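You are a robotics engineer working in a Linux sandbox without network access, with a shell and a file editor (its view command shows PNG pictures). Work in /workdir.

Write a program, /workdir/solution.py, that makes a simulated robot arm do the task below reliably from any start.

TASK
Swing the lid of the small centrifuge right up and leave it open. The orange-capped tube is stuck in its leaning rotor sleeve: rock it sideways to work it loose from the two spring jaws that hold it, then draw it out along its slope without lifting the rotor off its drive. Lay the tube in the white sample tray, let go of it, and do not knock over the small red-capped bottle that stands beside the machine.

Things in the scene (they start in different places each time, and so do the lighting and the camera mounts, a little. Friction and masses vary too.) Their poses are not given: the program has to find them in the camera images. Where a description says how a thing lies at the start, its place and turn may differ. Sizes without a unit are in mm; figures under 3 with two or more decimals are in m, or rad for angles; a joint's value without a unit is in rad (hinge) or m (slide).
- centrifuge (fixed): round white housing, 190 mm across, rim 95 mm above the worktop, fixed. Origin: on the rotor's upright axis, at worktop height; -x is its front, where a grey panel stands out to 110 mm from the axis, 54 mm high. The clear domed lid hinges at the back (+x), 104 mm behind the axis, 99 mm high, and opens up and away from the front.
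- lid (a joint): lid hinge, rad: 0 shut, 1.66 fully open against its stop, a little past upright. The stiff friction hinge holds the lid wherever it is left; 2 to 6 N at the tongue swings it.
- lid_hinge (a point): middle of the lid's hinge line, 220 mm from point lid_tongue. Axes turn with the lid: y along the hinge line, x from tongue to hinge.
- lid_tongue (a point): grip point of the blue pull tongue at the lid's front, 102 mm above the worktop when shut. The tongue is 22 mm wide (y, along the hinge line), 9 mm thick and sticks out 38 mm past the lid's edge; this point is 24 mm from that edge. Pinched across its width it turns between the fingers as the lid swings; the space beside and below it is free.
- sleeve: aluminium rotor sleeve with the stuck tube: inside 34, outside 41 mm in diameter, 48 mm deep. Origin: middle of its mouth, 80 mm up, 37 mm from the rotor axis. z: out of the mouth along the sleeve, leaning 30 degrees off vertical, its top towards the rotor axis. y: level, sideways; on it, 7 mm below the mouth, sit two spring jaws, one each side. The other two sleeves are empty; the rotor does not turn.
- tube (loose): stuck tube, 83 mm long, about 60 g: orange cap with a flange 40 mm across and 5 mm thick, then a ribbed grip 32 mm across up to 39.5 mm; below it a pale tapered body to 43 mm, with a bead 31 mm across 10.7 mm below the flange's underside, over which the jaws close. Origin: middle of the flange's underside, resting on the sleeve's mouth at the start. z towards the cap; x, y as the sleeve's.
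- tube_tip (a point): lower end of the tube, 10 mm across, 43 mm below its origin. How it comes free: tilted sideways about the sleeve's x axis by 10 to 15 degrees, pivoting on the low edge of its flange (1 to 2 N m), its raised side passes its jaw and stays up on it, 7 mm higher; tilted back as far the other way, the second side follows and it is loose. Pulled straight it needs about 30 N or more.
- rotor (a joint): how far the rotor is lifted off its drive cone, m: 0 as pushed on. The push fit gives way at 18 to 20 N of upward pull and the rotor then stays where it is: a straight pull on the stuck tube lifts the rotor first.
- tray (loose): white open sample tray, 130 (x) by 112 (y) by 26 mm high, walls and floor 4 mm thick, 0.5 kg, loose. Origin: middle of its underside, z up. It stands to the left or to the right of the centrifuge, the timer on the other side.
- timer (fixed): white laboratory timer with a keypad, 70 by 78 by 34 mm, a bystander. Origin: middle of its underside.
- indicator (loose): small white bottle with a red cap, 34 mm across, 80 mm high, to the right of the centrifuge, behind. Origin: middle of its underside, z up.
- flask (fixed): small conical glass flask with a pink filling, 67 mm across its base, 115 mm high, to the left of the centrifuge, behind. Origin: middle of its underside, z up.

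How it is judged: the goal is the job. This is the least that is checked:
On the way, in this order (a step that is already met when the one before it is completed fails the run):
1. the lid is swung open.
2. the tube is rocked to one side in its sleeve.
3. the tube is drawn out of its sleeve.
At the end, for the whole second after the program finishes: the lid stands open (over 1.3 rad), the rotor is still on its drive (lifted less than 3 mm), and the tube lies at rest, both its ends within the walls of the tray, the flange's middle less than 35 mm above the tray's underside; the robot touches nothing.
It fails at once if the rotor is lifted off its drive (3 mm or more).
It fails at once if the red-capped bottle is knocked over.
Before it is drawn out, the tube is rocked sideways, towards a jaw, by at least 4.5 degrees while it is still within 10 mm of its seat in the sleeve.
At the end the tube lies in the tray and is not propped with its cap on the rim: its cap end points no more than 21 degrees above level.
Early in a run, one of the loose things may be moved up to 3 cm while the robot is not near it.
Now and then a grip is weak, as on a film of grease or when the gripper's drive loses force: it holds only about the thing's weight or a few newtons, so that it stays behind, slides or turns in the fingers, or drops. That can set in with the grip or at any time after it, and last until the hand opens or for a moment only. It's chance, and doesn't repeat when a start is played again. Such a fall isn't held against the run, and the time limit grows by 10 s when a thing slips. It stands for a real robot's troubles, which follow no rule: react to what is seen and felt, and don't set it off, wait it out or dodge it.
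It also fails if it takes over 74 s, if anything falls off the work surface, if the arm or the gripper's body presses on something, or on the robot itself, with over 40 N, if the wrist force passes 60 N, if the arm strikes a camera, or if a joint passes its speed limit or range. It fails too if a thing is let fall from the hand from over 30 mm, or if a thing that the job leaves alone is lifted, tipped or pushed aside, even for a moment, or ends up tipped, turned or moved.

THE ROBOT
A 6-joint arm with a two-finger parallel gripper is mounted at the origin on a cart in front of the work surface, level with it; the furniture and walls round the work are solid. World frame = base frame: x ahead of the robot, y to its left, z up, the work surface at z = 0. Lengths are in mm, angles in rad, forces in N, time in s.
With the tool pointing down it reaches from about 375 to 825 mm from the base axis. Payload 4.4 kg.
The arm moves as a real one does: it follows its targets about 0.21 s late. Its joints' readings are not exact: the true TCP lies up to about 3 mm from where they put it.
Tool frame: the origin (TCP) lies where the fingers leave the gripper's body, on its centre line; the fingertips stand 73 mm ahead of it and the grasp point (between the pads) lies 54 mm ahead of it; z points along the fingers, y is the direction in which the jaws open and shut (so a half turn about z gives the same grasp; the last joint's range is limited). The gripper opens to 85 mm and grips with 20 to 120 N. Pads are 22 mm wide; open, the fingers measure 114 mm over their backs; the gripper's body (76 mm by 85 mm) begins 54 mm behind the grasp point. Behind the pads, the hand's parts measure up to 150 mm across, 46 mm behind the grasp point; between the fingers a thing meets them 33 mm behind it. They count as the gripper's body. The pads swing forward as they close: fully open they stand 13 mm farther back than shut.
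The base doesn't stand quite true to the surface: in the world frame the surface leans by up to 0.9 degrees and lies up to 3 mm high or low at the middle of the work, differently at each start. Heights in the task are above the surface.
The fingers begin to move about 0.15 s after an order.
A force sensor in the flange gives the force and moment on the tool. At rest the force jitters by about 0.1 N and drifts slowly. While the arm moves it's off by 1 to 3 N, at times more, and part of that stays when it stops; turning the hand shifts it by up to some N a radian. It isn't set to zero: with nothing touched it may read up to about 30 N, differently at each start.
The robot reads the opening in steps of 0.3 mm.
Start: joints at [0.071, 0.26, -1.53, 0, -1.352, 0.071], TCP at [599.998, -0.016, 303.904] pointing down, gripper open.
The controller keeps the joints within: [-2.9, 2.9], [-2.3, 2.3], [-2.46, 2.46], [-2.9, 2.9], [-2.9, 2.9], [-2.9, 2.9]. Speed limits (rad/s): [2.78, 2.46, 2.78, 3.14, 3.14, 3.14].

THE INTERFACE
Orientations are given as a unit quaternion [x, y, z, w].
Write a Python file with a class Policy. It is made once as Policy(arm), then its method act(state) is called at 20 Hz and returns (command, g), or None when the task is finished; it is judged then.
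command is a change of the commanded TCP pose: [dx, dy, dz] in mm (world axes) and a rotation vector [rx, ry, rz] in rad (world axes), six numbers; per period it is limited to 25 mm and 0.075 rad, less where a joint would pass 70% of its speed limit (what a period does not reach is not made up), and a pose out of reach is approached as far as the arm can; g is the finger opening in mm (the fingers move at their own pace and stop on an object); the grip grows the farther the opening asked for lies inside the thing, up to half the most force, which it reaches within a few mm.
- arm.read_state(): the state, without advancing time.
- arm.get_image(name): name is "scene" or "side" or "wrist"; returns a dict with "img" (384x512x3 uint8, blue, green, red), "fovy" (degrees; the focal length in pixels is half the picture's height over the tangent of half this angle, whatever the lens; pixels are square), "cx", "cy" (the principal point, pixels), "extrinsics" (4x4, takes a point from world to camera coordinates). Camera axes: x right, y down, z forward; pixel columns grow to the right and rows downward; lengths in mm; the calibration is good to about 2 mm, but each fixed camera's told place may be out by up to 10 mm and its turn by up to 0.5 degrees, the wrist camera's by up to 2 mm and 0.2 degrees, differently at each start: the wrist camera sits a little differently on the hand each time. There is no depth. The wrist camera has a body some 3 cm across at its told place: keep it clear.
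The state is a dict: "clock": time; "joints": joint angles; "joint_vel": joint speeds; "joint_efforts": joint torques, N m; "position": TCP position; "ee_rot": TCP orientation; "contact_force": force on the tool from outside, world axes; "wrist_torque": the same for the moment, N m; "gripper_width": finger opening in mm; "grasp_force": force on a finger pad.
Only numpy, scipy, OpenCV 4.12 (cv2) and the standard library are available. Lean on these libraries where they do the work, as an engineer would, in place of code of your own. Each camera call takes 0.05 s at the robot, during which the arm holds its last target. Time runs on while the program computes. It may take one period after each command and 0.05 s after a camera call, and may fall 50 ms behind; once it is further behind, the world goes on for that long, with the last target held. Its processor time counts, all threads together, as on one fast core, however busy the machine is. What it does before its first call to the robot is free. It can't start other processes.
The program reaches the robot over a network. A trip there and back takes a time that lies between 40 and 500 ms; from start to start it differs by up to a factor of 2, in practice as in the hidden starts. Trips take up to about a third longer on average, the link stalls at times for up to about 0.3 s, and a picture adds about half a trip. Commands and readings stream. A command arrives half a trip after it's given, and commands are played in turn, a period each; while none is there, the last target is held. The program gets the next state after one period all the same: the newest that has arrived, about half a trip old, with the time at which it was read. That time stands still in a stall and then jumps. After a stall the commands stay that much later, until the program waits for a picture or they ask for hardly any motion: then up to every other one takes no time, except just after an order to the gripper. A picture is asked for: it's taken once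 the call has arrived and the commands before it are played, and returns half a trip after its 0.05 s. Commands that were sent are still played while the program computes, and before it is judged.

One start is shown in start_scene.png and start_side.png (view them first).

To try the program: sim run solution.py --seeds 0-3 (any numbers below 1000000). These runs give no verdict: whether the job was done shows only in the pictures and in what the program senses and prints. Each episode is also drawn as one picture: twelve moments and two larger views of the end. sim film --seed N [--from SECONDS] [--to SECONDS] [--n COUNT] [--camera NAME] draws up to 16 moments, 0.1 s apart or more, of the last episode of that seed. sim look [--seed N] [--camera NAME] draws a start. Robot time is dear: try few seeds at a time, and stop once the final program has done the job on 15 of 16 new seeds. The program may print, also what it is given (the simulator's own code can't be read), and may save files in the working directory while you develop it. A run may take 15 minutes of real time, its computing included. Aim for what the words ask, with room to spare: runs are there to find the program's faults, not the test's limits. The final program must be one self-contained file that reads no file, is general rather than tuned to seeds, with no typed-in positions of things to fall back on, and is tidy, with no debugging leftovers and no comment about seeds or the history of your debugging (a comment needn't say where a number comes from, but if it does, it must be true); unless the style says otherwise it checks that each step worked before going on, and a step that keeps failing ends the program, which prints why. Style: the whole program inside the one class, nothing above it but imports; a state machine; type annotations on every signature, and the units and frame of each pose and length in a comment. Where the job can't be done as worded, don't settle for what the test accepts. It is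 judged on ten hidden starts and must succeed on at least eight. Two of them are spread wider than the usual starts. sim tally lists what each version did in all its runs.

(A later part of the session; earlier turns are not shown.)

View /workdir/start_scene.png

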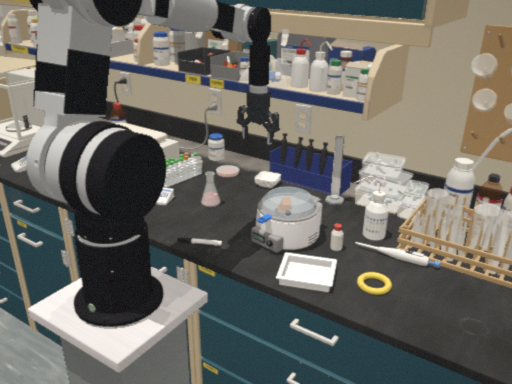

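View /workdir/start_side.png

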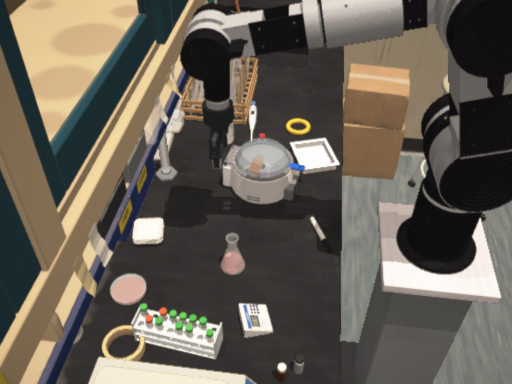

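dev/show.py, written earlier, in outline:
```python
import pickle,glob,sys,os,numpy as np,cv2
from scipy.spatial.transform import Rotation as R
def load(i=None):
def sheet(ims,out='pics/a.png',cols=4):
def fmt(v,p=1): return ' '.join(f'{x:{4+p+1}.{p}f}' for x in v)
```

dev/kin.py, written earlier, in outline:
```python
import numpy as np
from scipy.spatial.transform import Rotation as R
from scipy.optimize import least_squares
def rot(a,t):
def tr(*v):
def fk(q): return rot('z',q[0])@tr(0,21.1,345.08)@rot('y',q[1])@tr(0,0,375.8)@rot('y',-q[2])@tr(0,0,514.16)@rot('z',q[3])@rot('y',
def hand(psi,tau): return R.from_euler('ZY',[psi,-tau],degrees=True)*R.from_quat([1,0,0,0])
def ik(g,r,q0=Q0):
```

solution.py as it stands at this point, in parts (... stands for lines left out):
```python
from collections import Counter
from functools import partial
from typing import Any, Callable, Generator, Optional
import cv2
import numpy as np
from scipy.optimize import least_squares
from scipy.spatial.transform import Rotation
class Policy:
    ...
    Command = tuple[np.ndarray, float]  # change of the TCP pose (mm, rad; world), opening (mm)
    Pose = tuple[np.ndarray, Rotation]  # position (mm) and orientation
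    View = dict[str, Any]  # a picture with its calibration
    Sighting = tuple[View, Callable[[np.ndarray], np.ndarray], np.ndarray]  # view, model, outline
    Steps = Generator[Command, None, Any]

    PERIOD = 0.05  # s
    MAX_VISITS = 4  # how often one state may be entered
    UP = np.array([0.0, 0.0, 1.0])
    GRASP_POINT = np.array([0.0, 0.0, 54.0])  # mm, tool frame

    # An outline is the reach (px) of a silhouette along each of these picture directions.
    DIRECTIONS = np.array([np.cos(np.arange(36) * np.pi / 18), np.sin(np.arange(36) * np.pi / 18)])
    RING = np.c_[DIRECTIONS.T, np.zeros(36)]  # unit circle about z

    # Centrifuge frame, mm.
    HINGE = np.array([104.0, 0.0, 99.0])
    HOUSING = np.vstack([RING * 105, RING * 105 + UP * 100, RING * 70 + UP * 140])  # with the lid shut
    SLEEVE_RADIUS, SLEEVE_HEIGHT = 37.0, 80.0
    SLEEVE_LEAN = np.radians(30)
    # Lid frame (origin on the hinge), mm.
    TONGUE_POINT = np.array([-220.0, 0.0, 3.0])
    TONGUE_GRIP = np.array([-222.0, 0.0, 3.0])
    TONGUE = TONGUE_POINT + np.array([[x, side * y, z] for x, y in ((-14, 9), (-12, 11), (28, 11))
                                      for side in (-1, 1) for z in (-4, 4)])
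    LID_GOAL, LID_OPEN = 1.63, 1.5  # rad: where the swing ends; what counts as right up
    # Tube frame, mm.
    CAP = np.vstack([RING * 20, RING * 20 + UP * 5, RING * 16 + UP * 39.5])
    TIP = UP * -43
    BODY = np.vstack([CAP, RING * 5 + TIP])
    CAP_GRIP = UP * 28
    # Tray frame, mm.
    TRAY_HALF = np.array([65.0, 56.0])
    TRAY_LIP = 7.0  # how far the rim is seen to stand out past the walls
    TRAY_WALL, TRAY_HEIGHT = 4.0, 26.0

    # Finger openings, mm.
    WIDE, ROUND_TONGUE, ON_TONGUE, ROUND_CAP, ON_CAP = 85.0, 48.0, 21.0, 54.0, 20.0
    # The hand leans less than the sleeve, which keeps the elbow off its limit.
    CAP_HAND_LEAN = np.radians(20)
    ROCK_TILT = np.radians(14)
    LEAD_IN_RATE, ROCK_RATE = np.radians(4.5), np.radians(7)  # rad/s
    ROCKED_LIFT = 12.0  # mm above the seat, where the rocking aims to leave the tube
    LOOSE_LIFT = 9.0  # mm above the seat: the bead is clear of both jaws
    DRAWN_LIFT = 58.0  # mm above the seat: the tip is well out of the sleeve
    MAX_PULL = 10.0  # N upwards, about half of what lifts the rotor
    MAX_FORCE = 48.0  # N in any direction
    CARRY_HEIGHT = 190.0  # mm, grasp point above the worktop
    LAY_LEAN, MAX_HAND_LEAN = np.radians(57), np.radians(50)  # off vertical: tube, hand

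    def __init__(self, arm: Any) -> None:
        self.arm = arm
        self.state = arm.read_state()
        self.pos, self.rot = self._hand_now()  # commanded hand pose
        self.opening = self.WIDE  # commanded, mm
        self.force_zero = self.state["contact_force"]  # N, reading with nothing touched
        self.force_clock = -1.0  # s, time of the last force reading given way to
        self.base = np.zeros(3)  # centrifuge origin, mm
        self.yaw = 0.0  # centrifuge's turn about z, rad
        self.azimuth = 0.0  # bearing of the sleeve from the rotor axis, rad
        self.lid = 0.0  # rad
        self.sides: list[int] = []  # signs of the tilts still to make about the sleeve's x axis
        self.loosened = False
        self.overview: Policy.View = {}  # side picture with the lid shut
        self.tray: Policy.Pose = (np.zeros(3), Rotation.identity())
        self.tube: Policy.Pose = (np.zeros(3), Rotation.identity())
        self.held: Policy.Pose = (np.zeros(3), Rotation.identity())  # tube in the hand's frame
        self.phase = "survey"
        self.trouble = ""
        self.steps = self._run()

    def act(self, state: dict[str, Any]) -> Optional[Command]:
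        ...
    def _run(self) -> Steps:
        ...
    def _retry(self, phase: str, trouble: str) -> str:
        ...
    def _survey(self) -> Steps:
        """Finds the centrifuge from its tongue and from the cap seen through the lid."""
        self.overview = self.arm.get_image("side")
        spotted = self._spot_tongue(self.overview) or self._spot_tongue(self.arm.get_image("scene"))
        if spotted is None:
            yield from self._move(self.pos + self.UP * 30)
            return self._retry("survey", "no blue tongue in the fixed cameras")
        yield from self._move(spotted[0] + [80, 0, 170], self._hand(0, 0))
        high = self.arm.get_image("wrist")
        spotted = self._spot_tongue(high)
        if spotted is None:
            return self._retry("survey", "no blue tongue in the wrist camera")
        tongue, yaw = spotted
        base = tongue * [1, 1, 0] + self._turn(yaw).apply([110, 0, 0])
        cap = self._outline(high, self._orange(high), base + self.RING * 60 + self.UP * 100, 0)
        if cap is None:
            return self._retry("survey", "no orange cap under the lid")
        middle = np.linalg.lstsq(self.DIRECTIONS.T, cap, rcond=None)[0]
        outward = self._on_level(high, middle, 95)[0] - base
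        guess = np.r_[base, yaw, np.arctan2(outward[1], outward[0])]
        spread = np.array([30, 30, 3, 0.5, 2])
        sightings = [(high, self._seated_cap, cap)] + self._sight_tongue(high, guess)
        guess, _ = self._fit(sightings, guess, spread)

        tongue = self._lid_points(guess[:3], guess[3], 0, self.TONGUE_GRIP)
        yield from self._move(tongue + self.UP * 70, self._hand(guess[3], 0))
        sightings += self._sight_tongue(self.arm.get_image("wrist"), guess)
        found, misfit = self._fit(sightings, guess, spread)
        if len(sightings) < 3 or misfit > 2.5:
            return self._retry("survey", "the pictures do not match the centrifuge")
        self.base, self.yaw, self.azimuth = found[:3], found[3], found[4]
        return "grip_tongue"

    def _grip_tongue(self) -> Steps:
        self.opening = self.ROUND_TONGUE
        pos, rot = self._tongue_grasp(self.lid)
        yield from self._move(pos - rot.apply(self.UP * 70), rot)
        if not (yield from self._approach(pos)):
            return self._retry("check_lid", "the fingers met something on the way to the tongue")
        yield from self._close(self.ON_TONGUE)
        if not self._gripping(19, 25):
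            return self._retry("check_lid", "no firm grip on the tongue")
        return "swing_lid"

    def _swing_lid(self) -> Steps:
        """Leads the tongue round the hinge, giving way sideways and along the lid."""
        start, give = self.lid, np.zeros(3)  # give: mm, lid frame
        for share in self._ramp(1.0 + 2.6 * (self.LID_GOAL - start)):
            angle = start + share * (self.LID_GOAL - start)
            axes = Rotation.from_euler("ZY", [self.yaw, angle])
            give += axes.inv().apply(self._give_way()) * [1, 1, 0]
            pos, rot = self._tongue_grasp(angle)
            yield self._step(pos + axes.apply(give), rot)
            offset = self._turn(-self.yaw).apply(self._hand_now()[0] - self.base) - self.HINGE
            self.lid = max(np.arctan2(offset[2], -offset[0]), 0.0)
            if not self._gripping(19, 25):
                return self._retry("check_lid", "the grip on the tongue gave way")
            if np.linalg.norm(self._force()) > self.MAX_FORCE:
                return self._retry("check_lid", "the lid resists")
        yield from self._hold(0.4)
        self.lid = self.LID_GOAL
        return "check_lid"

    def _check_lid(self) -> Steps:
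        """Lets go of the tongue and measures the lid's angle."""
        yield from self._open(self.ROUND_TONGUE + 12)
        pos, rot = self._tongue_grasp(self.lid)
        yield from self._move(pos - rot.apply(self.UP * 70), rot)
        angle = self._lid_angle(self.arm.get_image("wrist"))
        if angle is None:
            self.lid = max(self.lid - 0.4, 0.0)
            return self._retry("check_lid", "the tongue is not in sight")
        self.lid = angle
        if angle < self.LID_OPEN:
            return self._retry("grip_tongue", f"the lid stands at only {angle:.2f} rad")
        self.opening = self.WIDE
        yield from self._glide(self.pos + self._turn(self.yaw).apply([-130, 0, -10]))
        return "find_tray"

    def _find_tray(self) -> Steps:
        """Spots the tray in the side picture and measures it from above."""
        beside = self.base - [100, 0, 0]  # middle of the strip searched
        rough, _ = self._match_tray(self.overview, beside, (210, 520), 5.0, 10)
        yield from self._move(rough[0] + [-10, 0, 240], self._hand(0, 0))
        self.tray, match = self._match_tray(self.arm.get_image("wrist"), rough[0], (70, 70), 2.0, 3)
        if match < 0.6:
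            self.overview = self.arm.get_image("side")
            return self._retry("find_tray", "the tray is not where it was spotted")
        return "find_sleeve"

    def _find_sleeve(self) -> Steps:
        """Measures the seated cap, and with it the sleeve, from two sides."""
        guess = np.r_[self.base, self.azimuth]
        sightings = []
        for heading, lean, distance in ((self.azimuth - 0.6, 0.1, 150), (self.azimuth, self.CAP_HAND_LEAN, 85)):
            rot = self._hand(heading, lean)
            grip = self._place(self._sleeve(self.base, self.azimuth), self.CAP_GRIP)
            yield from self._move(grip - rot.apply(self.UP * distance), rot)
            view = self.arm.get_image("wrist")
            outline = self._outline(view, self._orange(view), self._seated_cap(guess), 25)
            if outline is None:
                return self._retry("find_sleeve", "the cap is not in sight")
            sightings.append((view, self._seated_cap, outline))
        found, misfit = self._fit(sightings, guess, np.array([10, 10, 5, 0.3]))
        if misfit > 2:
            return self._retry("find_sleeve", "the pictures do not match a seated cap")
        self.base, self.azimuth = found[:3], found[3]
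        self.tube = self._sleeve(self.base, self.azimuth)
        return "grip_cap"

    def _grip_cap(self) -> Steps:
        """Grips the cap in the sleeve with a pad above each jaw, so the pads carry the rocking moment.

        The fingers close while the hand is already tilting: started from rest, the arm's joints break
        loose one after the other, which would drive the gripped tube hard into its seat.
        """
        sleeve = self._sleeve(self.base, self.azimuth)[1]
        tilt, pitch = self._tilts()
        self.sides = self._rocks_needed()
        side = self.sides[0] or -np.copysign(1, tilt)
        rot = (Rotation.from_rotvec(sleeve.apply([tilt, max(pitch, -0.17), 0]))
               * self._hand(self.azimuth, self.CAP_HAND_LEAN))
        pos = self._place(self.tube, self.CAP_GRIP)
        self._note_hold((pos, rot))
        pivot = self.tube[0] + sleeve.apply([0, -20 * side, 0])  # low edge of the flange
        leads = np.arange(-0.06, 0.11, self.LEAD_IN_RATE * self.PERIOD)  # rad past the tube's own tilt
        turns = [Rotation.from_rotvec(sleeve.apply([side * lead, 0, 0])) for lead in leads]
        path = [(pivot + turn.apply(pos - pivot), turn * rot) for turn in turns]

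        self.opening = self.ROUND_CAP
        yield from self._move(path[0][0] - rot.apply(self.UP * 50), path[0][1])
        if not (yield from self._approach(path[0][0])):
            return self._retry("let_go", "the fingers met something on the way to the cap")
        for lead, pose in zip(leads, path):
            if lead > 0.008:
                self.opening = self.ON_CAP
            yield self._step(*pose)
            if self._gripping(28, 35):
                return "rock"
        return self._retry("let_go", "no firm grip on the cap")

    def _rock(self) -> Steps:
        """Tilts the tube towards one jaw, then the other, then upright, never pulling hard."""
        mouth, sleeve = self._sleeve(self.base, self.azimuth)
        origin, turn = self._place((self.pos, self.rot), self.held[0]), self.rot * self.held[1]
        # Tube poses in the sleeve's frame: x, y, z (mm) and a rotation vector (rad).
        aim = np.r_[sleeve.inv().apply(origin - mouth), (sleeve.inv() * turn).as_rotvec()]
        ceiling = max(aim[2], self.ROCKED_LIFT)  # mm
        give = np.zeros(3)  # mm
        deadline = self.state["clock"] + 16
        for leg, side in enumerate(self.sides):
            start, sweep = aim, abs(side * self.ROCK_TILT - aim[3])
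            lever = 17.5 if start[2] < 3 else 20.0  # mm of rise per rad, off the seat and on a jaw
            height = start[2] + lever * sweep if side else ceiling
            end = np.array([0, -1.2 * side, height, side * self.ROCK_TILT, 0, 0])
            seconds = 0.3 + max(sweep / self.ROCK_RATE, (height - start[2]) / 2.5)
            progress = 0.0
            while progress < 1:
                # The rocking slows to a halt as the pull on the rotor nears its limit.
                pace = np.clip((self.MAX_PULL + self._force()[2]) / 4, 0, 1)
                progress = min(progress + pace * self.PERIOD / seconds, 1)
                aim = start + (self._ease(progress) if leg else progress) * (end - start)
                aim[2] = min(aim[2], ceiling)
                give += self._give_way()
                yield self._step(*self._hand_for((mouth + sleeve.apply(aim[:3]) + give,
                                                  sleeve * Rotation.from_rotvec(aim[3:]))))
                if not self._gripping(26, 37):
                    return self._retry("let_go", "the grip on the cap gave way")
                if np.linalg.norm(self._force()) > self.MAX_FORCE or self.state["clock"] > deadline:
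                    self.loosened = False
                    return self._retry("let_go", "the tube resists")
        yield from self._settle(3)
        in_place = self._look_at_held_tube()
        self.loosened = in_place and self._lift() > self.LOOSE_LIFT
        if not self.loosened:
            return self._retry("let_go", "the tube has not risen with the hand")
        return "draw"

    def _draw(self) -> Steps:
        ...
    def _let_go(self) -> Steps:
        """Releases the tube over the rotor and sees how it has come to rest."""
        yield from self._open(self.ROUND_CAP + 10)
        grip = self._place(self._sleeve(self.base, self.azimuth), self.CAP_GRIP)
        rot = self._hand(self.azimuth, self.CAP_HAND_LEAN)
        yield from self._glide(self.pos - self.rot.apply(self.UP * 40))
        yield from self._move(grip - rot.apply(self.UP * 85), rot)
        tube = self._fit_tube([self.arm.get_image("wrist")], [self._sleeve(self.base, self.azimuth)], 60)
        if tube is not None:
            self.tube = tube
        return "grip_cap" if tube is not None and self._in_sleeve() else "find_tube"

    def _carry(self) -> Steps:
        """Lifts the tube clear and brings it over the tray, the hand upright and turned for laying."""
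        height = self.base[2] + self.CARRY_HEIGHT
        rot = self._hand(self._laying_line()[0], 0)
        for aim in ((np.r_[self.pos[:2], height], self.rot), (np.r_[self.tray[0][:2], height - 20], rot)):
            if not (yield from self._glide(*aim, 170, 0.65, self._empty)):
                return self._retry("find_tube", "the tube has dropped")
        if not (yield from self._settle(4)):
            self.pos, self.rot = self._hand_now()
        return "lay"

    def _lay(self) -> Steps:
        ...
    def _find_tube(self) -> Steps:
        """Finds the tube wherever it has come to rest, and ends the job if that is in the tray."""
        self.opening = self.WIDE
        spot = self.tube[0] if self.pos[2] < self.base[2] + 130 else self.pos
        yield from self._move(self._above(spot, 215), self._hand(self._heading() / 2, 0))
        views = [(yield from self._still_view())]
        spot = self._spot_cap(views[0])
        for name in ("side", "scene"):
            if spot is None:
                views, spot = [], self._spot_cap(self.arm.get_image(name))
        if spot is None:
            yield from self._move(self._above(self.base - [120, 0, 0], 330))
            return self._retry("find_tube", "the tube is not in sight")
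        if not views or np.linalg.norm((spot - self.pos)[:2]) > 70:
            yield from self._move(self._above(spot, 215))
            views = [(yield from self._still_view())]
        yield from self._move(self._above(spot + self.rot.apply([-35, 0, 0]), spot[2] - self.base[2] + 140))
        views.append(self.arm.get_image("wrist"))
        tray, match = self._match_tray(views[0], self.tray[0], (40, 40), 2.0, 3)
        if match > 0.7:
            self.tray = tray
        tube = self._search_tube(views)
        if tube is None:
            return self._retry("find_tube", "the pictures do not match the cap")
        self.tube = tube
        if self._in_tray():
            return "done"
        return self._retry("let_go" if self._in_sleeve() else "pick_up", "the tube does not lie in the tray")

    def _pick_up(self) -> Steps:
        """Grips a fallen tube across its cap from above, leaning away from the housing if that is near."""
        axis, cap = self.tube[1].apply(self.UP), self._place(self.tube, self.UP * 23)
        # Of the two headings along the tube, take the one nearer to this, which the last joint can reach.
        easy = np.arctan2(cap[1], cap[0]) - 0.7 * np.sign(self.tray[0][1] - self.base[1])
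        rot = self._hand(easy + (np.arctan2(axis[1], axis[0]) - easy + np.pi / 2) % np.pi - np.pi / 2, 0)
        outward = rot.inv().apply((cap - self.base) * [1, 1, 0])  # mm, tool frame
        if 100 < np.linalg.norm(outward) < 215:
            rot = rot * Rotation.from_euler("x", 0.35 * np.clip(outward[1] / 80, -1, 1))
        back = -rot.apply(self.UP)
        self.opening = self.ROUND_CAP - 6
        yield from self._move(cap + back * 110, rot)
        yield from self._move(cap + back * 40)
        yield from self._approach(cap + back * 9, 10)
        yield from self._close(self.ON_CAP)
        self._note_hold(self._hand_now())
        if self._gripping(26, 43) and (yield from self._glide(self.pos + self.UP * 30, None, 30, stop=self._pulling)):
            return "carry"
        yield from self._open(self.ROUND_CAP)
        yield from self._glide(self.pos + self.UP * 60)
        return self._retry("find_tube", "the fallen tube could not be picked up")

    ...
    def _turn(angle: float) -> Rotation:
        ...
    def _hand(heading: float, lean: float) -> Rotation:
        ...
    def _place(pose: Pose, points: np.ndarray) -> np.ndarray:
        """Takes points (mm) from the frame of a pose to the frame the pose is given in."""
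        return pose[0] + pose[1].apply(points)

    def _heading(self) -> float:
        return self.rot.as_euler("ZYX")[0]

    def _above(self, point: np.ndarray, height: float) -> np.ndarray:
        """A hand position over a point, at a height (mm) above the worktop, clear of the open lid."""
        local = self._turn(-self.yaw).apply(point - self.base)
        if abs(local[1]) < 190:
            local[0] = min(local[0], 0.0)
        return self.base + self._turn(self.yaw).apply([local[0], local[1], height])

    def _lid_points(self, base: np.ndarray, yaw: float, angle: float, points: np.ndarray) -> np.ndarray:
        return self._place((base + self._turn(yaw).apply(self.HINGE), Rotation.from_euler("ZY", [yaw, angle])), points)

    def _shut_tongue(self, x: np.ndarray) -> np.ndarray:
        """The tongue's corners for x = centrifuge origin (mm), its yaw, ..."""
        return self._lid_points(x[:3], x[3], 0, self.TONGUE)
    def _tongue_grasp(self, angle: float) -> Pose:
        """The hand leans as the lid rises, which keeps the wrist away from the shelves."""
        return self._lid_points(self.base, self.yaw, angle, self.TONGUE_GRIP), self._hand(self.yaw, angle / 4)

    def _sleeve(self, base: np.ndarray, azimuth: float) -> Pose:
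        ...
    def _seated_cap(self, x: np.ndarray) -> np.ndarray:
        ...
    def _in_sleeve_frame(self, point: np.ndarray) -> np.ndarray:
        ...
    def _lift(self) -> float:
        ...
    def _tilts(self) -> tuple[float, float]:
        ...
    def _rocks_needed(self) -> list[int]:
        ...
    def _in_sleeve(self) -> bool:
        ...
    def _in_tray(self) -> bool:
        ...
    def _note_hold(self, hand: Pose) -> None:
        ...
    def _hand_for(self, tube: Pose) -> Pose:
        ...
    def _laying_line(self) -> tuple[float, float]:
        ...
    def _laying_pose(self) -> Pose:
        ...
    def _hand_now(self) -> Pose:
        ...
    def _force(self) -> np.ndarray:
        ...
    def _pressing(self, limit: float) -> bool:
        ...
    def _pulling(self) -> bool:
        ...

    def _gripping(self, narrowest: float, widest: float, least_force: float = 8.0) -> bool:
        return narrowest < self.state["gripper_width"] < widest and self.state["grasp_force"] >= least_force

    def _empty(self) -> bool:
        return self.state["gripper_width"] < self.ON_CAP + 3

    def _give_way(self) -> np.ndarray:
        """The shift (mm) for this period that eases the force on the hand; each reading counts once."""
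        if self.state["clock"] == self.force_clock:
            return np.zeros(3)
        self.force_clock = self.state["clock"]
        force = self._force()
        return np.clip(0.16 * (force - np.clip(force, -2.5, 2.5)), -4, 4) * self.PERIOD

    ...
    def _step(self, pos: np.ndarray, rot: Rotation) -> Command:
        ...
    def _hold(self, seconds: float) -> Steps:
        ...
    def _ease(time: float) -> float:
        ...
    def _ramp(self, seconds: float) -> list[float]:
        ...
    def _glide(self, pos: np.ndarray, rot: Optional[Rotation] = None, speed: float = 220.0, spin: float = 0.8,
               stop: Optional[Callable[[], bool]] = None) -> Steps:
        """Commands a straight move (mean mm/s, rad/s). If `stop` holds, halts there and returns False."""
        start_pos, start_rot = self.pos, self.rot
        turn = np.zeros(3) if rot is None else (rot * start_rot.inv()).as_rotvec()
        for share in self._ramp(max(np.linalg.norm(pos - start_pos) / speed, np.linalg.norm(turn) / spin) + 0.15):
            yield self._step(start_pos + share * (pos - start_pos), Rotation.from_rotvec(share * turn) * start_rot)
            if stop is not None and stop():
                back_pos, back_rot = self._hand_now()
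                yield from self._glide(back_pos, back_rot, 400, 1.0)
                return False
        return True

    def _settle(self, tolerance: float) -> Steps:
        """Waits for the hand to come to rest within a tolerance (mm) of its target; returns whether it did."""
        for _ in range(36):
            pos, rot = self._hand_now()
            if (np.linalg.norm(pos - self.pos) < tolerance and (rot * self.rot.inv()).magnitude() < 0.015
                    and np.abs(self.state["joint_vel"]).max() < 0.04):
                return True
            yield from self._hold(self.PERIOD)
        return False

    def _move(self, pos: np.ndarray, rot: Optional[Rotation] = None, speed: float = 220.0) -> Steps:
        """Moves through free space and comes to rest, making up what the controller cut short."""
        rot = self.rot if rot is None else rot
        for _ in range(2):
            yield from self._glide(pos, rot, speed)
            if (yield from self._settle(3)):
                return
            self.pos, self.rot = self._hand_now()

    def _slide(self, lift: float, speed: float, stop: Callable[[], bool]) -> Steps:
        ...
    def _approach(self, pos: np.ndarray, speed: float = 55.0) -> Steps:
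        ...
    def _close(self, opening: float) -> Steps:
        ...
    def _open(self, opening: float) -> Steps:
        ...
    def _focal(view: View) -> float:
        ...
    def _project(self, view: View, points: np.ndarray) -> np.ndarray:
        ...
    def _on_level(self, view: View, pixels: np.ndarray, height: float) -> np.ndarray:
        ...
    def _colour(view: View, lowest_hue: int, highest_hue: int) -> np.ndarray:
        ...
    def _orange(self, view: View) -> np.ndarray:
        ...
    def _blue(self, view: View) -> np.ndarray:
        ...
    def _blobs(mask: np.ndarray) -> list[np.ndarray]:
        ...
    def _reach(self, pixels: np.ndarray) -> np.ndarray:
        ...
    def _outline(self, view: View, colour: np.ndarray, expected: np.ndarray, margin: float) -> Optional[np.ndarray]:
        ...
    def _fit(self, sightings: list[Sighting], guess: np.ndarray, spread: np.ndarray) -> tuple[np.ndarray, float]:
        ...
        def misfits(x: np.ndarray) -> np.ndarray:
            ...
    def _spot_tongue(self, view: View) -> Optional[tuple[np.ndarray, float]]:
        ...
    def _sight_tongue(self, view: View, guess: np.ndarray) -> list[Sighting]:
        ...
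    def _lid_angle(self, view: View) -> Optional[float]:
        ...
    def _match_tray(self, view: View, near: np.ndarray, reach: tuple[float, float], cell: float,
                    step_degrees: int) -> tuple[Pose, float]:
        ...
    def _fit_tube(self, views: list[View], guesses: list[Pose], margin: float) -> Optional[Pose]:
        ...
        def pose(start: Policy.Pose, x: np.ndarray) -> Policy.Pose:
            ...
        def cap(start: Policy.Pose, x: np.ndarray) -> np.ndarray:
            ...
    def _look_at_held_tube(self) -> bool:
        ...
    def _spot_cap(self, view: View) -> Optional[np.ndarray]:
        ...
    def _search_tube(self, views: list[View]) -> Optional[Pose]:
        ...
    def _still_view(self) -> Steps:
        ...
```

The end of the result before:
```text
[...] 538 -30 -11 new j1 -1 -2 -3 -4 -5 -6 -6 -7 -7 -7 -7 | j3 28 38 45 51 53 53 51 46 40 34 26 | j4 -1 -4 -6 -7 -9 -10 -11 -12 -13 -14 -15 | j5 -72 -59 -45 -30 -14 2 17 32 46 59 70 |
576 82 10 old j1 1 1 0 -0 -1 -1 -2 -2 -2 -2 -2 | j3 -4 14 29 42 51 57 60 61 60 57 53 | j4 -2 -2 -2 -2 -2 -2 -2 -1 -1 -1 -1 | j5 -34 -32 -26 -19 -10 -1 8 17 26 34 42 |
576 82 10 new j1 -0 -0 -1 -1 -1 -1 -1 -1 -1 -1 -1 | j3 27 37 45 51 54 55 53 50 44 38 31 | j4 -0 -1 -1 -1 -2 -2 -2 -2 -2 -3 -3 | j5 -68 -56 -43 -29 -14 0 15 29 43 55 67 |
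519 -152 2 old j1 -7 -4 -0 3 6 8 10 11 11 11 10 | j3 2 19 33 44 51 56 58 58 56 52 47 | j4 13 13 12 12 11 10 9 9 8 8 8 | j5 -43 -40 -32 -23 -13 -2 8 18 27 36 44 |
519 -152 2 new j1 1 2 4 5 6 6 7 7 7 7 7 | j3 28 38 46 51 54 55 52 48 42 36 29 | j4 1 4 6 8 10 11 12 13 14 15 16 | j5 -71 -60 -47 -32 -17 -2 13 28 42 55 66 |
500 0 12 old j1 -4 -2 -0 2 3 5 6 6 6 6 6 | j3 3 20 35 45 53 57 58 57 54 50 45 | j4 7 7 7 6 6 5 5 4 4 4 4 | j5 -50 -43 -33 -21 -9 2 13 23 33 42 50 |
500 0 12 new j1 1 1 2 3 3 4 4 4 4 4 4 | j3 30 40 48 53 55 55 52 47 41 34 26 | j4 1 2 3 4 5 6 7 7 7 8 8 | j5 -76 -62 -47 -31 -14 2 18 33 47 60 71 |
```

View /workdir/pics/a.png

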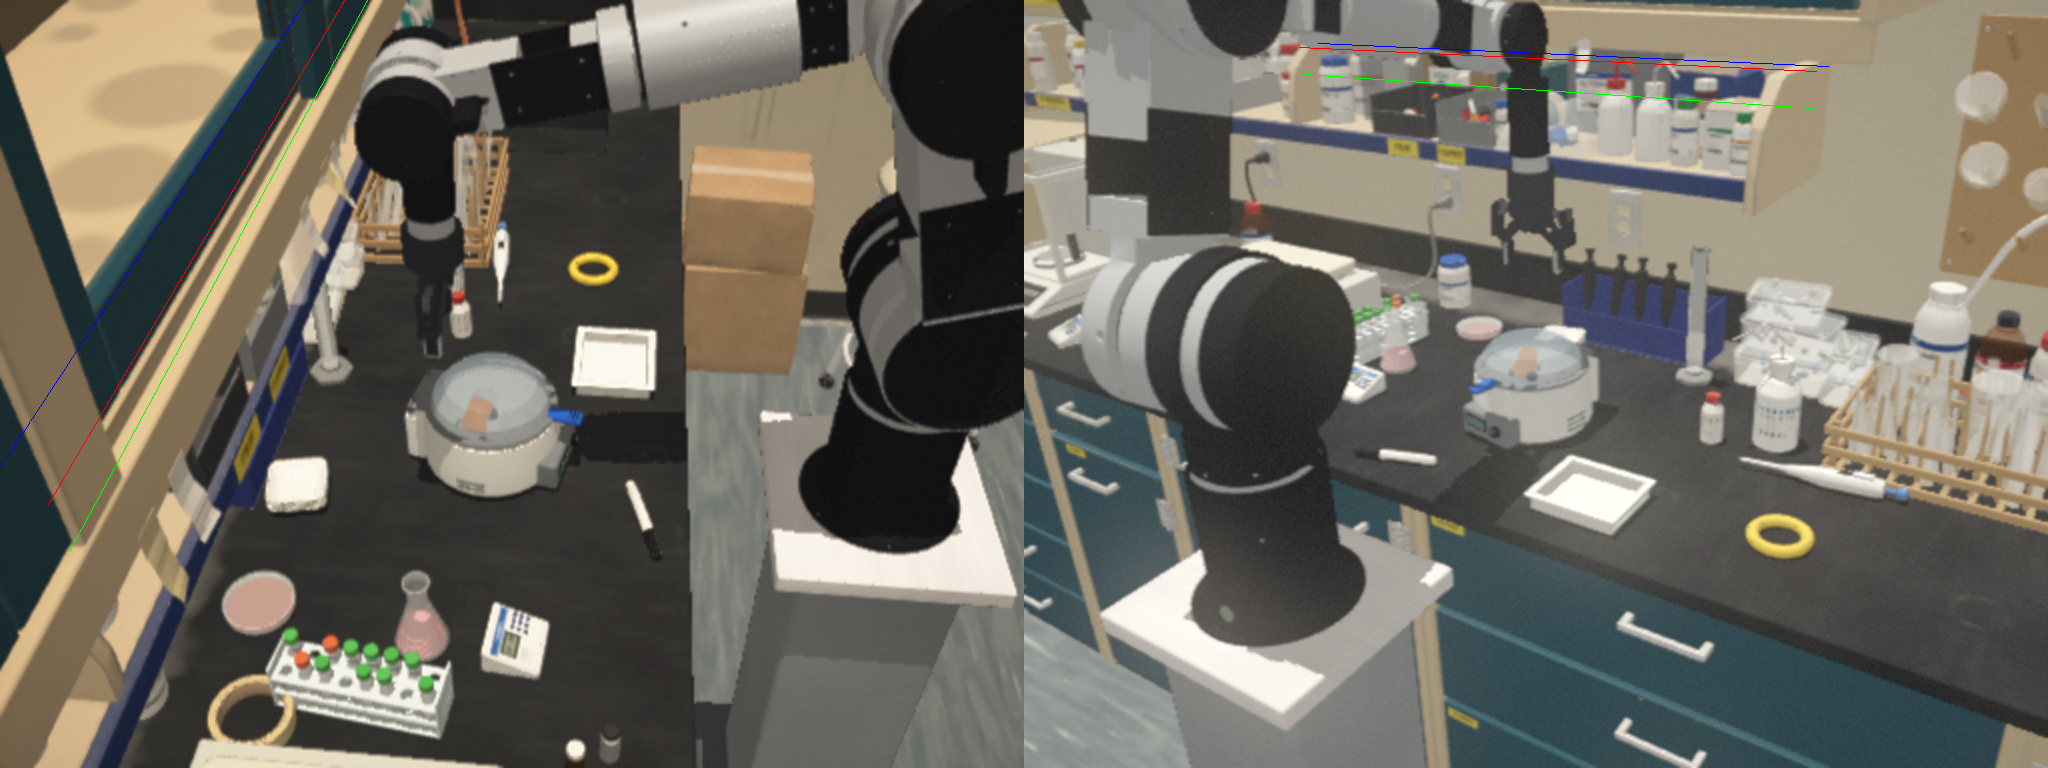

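```bash
cd /workdir; cat > dev/off4.py <<'E'
import sys,time; sys.path.insert(0,'dev'); sys.path.insert(0,'.')
from show import *
from kin import *
from solution import Policy
P=Policy.__new__(Policy)
old=pickle.load(open('data/run_215893205.pkl','rb'))[0]; out=[]
for k in (0,1):
    v=old[k][1]; im=cv2.resize(v['img'],None,fx=4,fy=4,interpolation=cv2.INTER_CUBIC)
    for x,z,c in ((660,575,(0,0,255)),(690,575,(0,255,0)),(690,620,(255,0,0))):
        p=(P._project(v,np.array([[x,-450,z],[x,600,z]],float))*4+1.5).astype(int); cv2.line(im,tuple(p[0].tolist()),tuple(p[1].tolist()),c,1)
    q=Q0; T=rot('z',q[0])@tr(0,21.1,345.08)@rot('y',q[1])@tr(0,0,375.8)@rot('y',-q[2])@tr(0,0,514.16)@rot('z',q[3])
    for y,c in ((50,(0,255,255)),(-110,(255,0,255))):
        pts=np.array([(T@[50*np.cos(a),y,50*np.sin(a),1])[:3] for a in np.linspace(0,6.3,40)]); cv2.polylines(im,[(P._project(v,pts)*4+1.5).astype(np.int32)],False,c,1)
    out.append(im[:1200,:1000] if k==0 else im[:1200,800:1800])
cv2.imwrite('pics/a.png',np.hstack(out))
E
python3 dev/off4.py; sim film --seed 9 --from 38.5 --to 38.9 --n 4 --camera scene
```

View /workdir/pics/a.png

```text
picture: /workdir/pics/part_2_9.png
```

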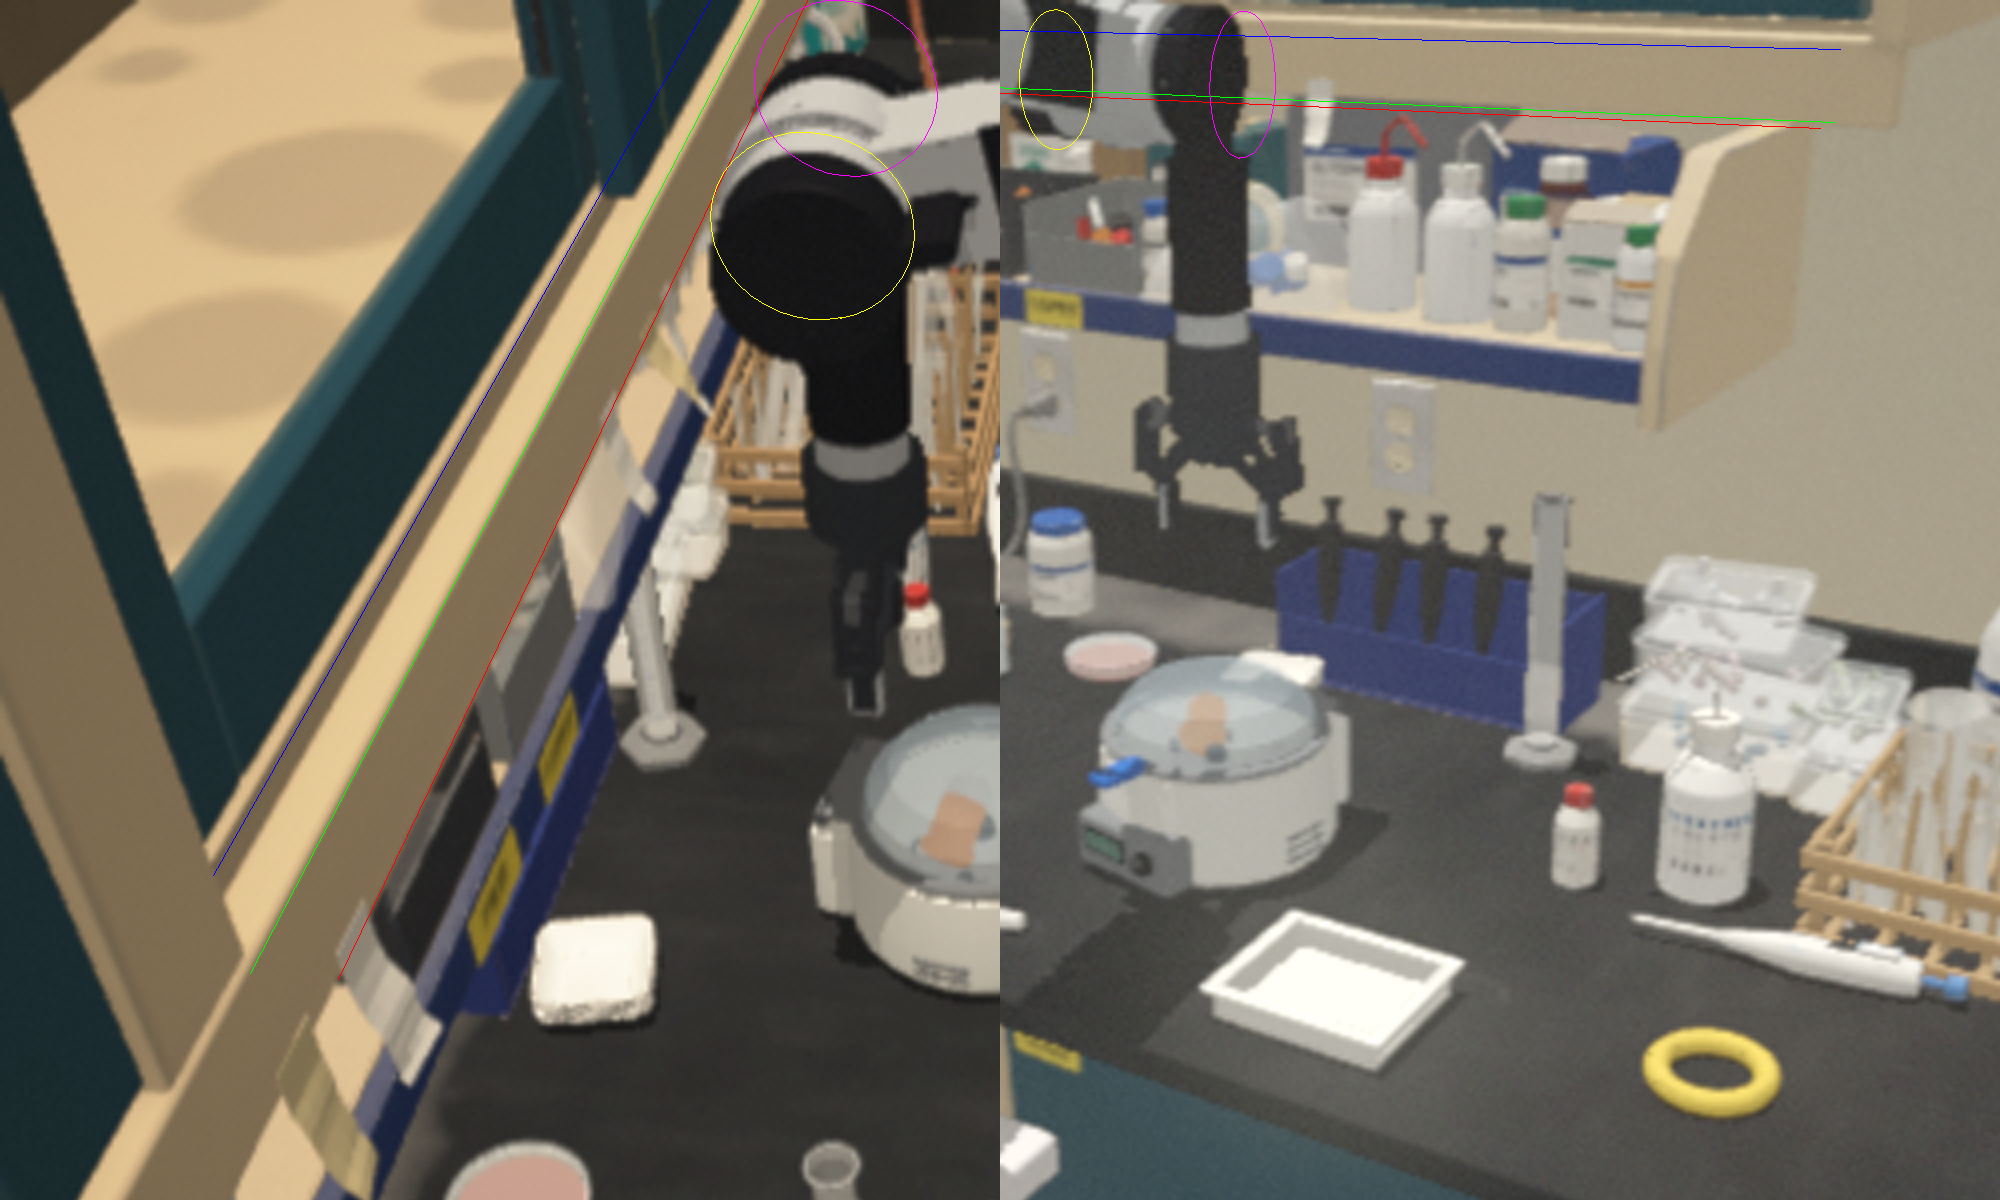

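```bash
cd /workdir; python3 - <<'E'
s=open('solution.py').read()
def rep(a,b):
    global s
    assert s.count(a)==1,(a,s.count(a)); s=s.replace(a,b)
rep("MAX_VISITS = 4","MAX_VISITS = 6")
rep("    GRASP_POINT = np.array([0.0, 0.0, 54.0])  # mm, tool frame\n","""    GRASP_POINT = np.array([0.0, 0.0, 54.0])  # mm, tool frame
    # The elbow's range keeps the wrist (mm behind the grasp point) a least distance (mm) from the shoulder.
    SHOULDER, WRIST_BEHIND, LEAST_REACH = np.array([0.0, 0.0, 345.0]), 347.0, 360.0
""")
rep("    ROCK_TILT =","    CAP_STANDOFF = 40.0  # mm back along the fingers; any more and the wrist nears the wall cabinet\n    ROCK_TILT =")
rep("DRAWN_LIFT = 58.0","DRAWN_LIFT = 54.0")
# survey
rep("yield from self._move(spotted[0] + [80, 0, 170], self._hand(0, 0))","yield from self._face(spotted[0] + [80, 0, 0], self._hand(0, 0.15), 170)")
rep('''        yield from self._move(tongue + self.UP * 70, self._hand(guess[3], 0))
''','''        yield from self._move(tongue + self._turn(guess[3]).apply(self.TONGUE_STANDOFF), self._hand(guess[3], 0))
''')
rep("    # Tube frame, mm.\n","    TONGUE_STANDOFF = np.array([-25.0, 0.0, 65.0])  # mm from the tongue, centrifuge axes\n    # Tube frame, mm.\n")
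rep('''        yield from self._move(pos - rot.apply(self.UP * 70), rot)
        if not (yield from self._approach(pos)):''','''        yield from self._move(pos + self._turn(self.yaw).apply(self.TONGUE_STANDOFF), rot)
        if not (yield from self._approach(pos)):''')
rep('''        yield from self._move(pos - rot.apply(self.UP * 70), rot)
        angle =''','''        yield from self._move(pos + self._turn(self.yaw).apply(self.TONGUE_STANDOFF), rot)
        angle =''')
rep("[-130, 0, -10]","[-110, 0, -10]")
rep('''        """The hand leans as the lid rises, which keeps the wrist away from the shelves."""
        return self._lid_points(self.base, self.yaw, angle, self.TONGUE_GRIP), self._hand(self.yaw, angle / 4)
''','''        """The hand leans as the tongue recedes: the wrist stays clear of the wall cabinet and never turns back."""
        return (self._lid_points(self.base, self.yaw, angle, self.TONGUE_GRIP),
                self._hand(self.yaw, 0.48 * (1 - np.cos(angle))))
''')
rep("self._give_way()) * [1, 1, 0]","self._give_way(7.0)) * [1, 1, 0]"); rep("give += self._give_way()","give += self._give_way(2.5)")
rep('''    def _give_way(self) -> np.ndarray:
        """The shift (mm) for this period that eases the force on the hand; each reading counts once."""''','''    def _give_way(self, borne: float) -> np.ndarray:
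        """The shift (mm) for this period that eases any force above what is borne (N); each reading counts once."""''')
rep("np.clip(force, -2.5, 2.5)","np.clip(force, -borne, borne)")
rep("yield from self._move(rough[0] + [-10, 0, 240], self._hand(0, 0))","yield from self._face(rough[0] - [10, 0, 0], self._hand(0, 0.15), 240)")
rep('''        for heading, lean, distance in ((self.azimuth - 0.6, 0.1, 150), (self.azimuth, self.CAP_HAND_LEAN, 85)):
            rot = self._hand(heading, lean)
            grip = self._place(self._sleeve(self.base, self.azimuth), self.CAP_GRIP)
            yield from self._move(grip - rot.apply(self.UP * distance), rot)
''','''        grip = self._place(self._sleeve(self.base, self.azimuth), self.CAP_GRIP)
        for heading, distance in ((self.azimuth / 3, 130), (self.azimuth, self.CAP_STANDOFF + 5)):
            yield from self._face(grip, self._hand(heading, self.CAP_HAND_LEAN), distance)
''')
rep('''        rot = (Rotation.from_rotvec(sleeve.apply([tilt, max(pitch, -0.17), 0]))
               * self._hand(self.azimuth, self.CAP_HAND_LEAN))
        pos = self._place(self.tube, self.CAP_GRIP)
''','''        pos = self._place(self.tube, self.CAP_GRIP)
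        rot = self._turned_within_reach(pos, self._hand(self.azimuth, self.CAP_HAND_LEAN),
                                        sleeve.apply([tilt, np.clip(pitch, -0.17, 0), 0]))
''')
rep("yield from self._move(path[0][0] - rot.apply(self.UP * 50), path[0][1])","yield from self._face(*path[0], self.CAP_STANDOFF - max(self._lift(), 0) / 2)")
rep('''        rot = self._hand(self.azimuth, self.CAP_HAND_LEAN)
        yield from self._glide(self.pos - self.rot.apply(self.UP * 40))
        yield from self._move(grip - rot.apply(self.UP * 85), rot)
''','''        if np.linalg.norm(self.pos - grip) < 30:
            yield from self._glide(self.pos - self.rot.apply(self.UP * 20))
        yield from self._face(grip, self._hand(self.azimuth, self.CAP_HAND_LEAN), self.CAP_STANDOFF + 8)
''')
rep('''        for aim in ((np.r_[self.pos[:2], height], self.rot), (np.r_[self.tray[0][:2], height - 20], rot)):
''','''        lifted = np.r_[self.pos[:2], height]
        if self.pos[2] > height - 50:  # just drawn: keep the rising wrist away from the wall cabinet
            lifted[0] -= 45
        for aim in ((lifted, self.rot), (np.r_[self.tray[0][:2], height - 20], rot)):
''')
a=s.index("        spot = self.tube[0] if"); b=s.index("        tray, match = self._match_tray(views[0]")
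s=s[:a]+'''        rot = self._hand(self._heading() / 3, 0.2)
        yield from self._face(self._before_lid(np.r_[self.pos[:2], self.base[2]] if self.pos[2] > self.base[2] + 130
                                               else self.tube[0]), rot, 200)
        views = [(yield from self._still_view())]
        spot = self._spot_cap(views[0])
        for name in ("side", "scene"):
            if spot is None:
                views, spot = [], self._spot_cap(self.arm.get_image(name))
        if spot is None:
            yield from self._face(self.base - [100, 0, 0], rot, 330)
            return self._retry("find_tube", "the tube is not in sight")
        if not views or np.linalg.norm(self._project(views[0], spot) - [256, 170]) > 130:
            yield from self._face(self._before_lid(spot), rot, 200)
            views = [(yield from self._still_view())]
        yield from self._face(self._before_lid(spot - rot.apply([35, 0, 0])), rot, 145)
        views.append(self.arm.get_image("wrist"))
'''+s[b:]
a=s.index("    def _above("); b=s.index("    def _lid_points")
s=s[:a]+'''    def _before_lid(self, point: np.ndarray) -> np.ndarray:
        """The nearest point that the hand can look down on without touching the open lid."""
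        local = self._turn(-self.yaw).apply(point - self.base)
        if abs(local[1]) < 190:
            local[0] = min(local[0], 0.0)
        return self.base + self._turn(self.yaw).apply(local)

    def _turned_within_reach(self, pos: np.ndarray, rot: Rotation, turn: np.ndarray) -> Rotation:
        """The hand at a position, turned by as much of a rotation vector as the elbow's range allows."""
        for share in np.linspace(1, 0.1, 10):
            turned = Rotation.from_rotvec(share * turn) * rot
            if np.linalg.norm(pos - turned.apply(self.UP * self.WRIST_BEHIND) - self.SHOULDER) > self.LEAST_REACH:
                return turned
        return rot

'''+s[b:]
rep('''            rot = rot * Rotation.from_euler("x", 0.35 * np.clip(outward[1] / 80, -1, 1))
        back = -rot.apply(self.UP)
        self.opening = self.ROUND_CAP - 6
        yield from self._move(cap + back * 110, rot)
        yield from self._move(cap + back * 40)
        yield from self._approach(cap + back * 9, 10)
''','''            rot = self._turned_within_reach(cap, rot, rot.apply([0.35 * np.clip(outward[1] / 80, -1, 1), 0, 0]))
        self.opening = self.ROUND_CAP - 6
        grip = cap - rot.apply(self.UP * 9)
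        yield from self._move(np.r_[grip[:2], max(grip[2] + 60, self.base[2] + 135)], rot)
        if not (yield from self._move(grip + self.UP * 30)):
            yield from self._move(self.pos + self.UP * 90)
            return self._retry("find_tube", "the fallen tube is out of reach")
        yield from self._approach(grip, 10)
''')
rep('''        """Moves through free space and comes to rest, making up what the controller cut short."""''','''        """Moves through free space, making up what the controller cut short; returns whether it came to rest there."""''')
rep('''                return
            self.pos, self.rot = self._hand_now()
''','''                return True
            self.pos, self.rot = self._hand_now()
        return False

    def _face(self, target: np.ndarray, rot: Rotation, distance: float) -> Steps:
        """Moves the hand to point at a target from a distance (mm), which also puts it before the camera."""
        return (yield from self._move(target - rot.apply(self.UP * distance), rot))
''')
open('solution.py','w').write(s)
E
cat > dev/off5.py <<'E'
import sys,time; sys.path.insert(0,'dev'); sys.path.insert(0,'.')
from show import *
from kin import *
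from solution import Policy
from multiprocessing import Pool
def case(a):
    cx,cy,yaw,az,tx,ty=a; yaw,az=np.radians([yaw,az]); P=Policy.__new__(Policy); U=P.UP
    P.base=np.array([cx,cy,0.]); P.yaw,P.azimuth=yaw,az; P.tray=(np.array([tx,ty,0.]),P._turn(.3)); P.opening=0
    P.pos,P.rot=np.array([600,0,250.]),P._hand(0,0); q=Q0; res={}
    def go(name,pos,rot,n=5):
        nonlocal q
        p0,r0=P.pos,P.rot; t=(rot*r0.inv()).as_rotvec()
        for s in np.linspace(0,1,n+1)[1:]:
            q=ik(p0+s*(pos-p0),R.from_rotvec(s*t)*r0,q)[0]
            T=rot_('z',q[0])@tr(0,21.1,345.08)@rot_('y',q[1])@tr(0,0,375.8)@rot_('y',-q[2])@tr(0,0,514.16)@rot_('z',q[3])
            c=min(np.hypot(max(661-h[0],0),max(577-h[2],0))-50 for h in (T@[0,75,0,1],T@[0,-95,0,1]))
            o=res.get(name,(999,0)); res[name]=(min(o[0],c),min(o[1],q[2]))
        P.pos,P.rot=pos,rot
    face=lambda n,t,r,d: go(n,t-r.apply(U*d),r)
    t,r=P._tongue_grasp(0); off=P._turn(yaw).apply(P.TONGUE_STANDOFF)
    face('surv',t+[84,0,0],P._hand(0,.15),170); go('surv',t+off,r); go('lid',t,r)
    for a_ in np.linspace(0,1.63,7): go('lid',*P._tongue_grasp(a_),1)
    go('lid',P.pos+off,P.rot); go('lid',P.pos+P._turn(yaw).apply([-110,0,-10]),P.rot)
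    face('tray',P.tray[0]-[10,0,0],P._hand(0,.15),240)
    m,sl=P._sleeve(P.base,az); g=m+sl.apply(U*28); h=P._hand(az,P.CAP_HAND_LEAN)
    face('view',g,P._hand(az/3,P.CAP_HAND_LEAN),130); face('view',g,h,45); P.tube=(m,sl); P._note_hold((g,h))
    tp=lambda z,a,b=0:P._hand_for((m+sl.apply(U*z),sl*R.from_rotvec([a,b,0])))
    face('rock',*tp(0,-.06),40); go('rock',*tp(0,-.06)); go('rock',*tp(5,.245)); keep=P.pos,P.rot
    go('regr',P.pos-P.rot.apply(U*20),P.rot); face('regr',g,h,48)
    for tilt in (.3,-.3):
        pos=m+sl.apply(U*8+R.from_rotvec([tilt,-.22,0]).apply(U*28)); r=P._turned_within_reach(pos,h,sl.apply([tilt,-.17,0])); r=R.from_rotvec(sl.apply([np.sign(tilt)*.06,0,0]))*r
        face('regr',pos,r,36); go('regr',pos,r); face('regr',g,h,48)
    go('rock',*keep); go('rock',*tp(12,-.245)); go('rock',*tp(12,0,.06)); go('draw',*tp(54,0,.06))
    go('draw',np.r_[P.pos[0]-45,P.pos[1],190],P.rot); go('carry',np.array([tx,ty,170.]),P._hand(P._laying_line()[0],0),8)
    p,r=P._laying_pose(); go('carry',p+U*45,r); go('carry',p,r); face('fin',P.tray[0]+U*22,P._hand(P._heading()/3,.2),200); face('fin',P.tray[0]+U*22-P.rot.apply([35,0,0]),P.rot,145)
    return a,res
import kin; rot_=kin.rot
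C=[(587,-28,6,76,424,-262),(620,0,10,80,520,-280),(620,-150,15,85,540,-380),(620,-150,-15,30,520,200),(620,100,15,80,540,380),(600,-100,10,75,520,-330),(600,-100,10,60,520,250),(490,0,0,30,345,230),(490,0,0,50,345,-230),(490,100,12,60,380,330),(490,-150,-15,20,350,170),(520,60,0,40,400,-170)]
for a,res in Pool(4).map(case,C): print(a,' '.join(f'{k} {c:.0f}/{-j:.2f}' for k,(c,j) in res.items()))
E
python3 dev/off5.py
```

```text
(587, -28, 6, 76, 424, -262) surv 34/2.05 lid 72/2.05 tray 206/2.04 view 32/2.05 rock 26/1.95 regr 16/2.07 draw 32/1.77 carry 69/1.91 fin 201/2.09
(620, 0, 10, 80, 520, -280) surv 27/1.97 lid 37/1.96 tray 120/1.86 view 13/1.91 rock 14/1.86 regr 9/1.97 draw 10/1.68 carry 31/1.69 fin 113/1.87
(620, -150, 15, 85, 540, -380) surv 28/1.86 lid 5/1.86 tray 84/1.69 view -3/1.78 rock 11/1.70 regr 8/1.75 draw -12/1.52 carry -4/1.52 fin 82/1.64
(620, -150, -15, 30, 520, 200) surv 27/1.93 lid 17/1.92 tray 172/1.96 view 53/1.99 rock 37/1.95 regr 27/2.18 draw 48/1.80 carry 84/1.95 fin 158/1.97
(620, 100, 15, 80, 540, 380) surv 25/1.95 lid 31/1.95 tray 146/1.84 view 24/1.91 rock 19/1.88 regr 10/2.03 draw 24/1.70 carry 68/1.77 fin 153/1.74
(600, -100, 10, 75, 520, -330) surv 32/1.98 lid 39/1.98 tray 110/1.82 view 17/1.89 rock 17/1.87 regr 11/1.96 draw 15/1.68 carry 34/1.68 fin 106/1.78
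(600, -100, 10, 60, 520, 250) surv 32/1.98 lid 39/1.98 tray 170/1.96 view 34/2.00 rock 26/1.94 regr 15/2.09 draw 32/1.76 carry 80/1.96 fin 176/2.04
(490, 0, 0, 30, 345, 230) surv 53/2.30 lid 166/2.31 tray 309/2.26 view 208/2.31 rock 128/2.37 regr 122/2.40 draw 200/2.24 carry 252/2.30 fin 346/2.38
(490, 0, 0, 50, 345, -230) surv 53/2.30 lid 166/2.31 tray 281/2.23 view 165/2.27 rock 97/2.33 regr 77/2.39 draw 166/2.16 carry 203/2.16 fin 275/2.29
(490, 100, 12, 60, 380, 330) surv 52/2.28 lid 159/2.28 tray 293/2.14 view 177/2.24 rock 98/2.31 regr 65/2.38 draw 179/2.15 carry 216/2.18 fin 310/2.12
(490, -150, -15, 20, 350, 170) surv 53/2.25 lid 140/2.25 tray 309/2.32 view 172/2.35 rock 121/2.30 regr 116/2.43 draw 164/2.15 carry 231/2.32 fin 314/2.37
(520, 60, 0, 40, 400, -170) surv 46/2.22 lid 132/2.22 tray 255/2.21 view 179/2.23 rock 99/2.28 regr 83/2.46 draw 176/2.15 carry 174/2.14 fin 239/2.28
```

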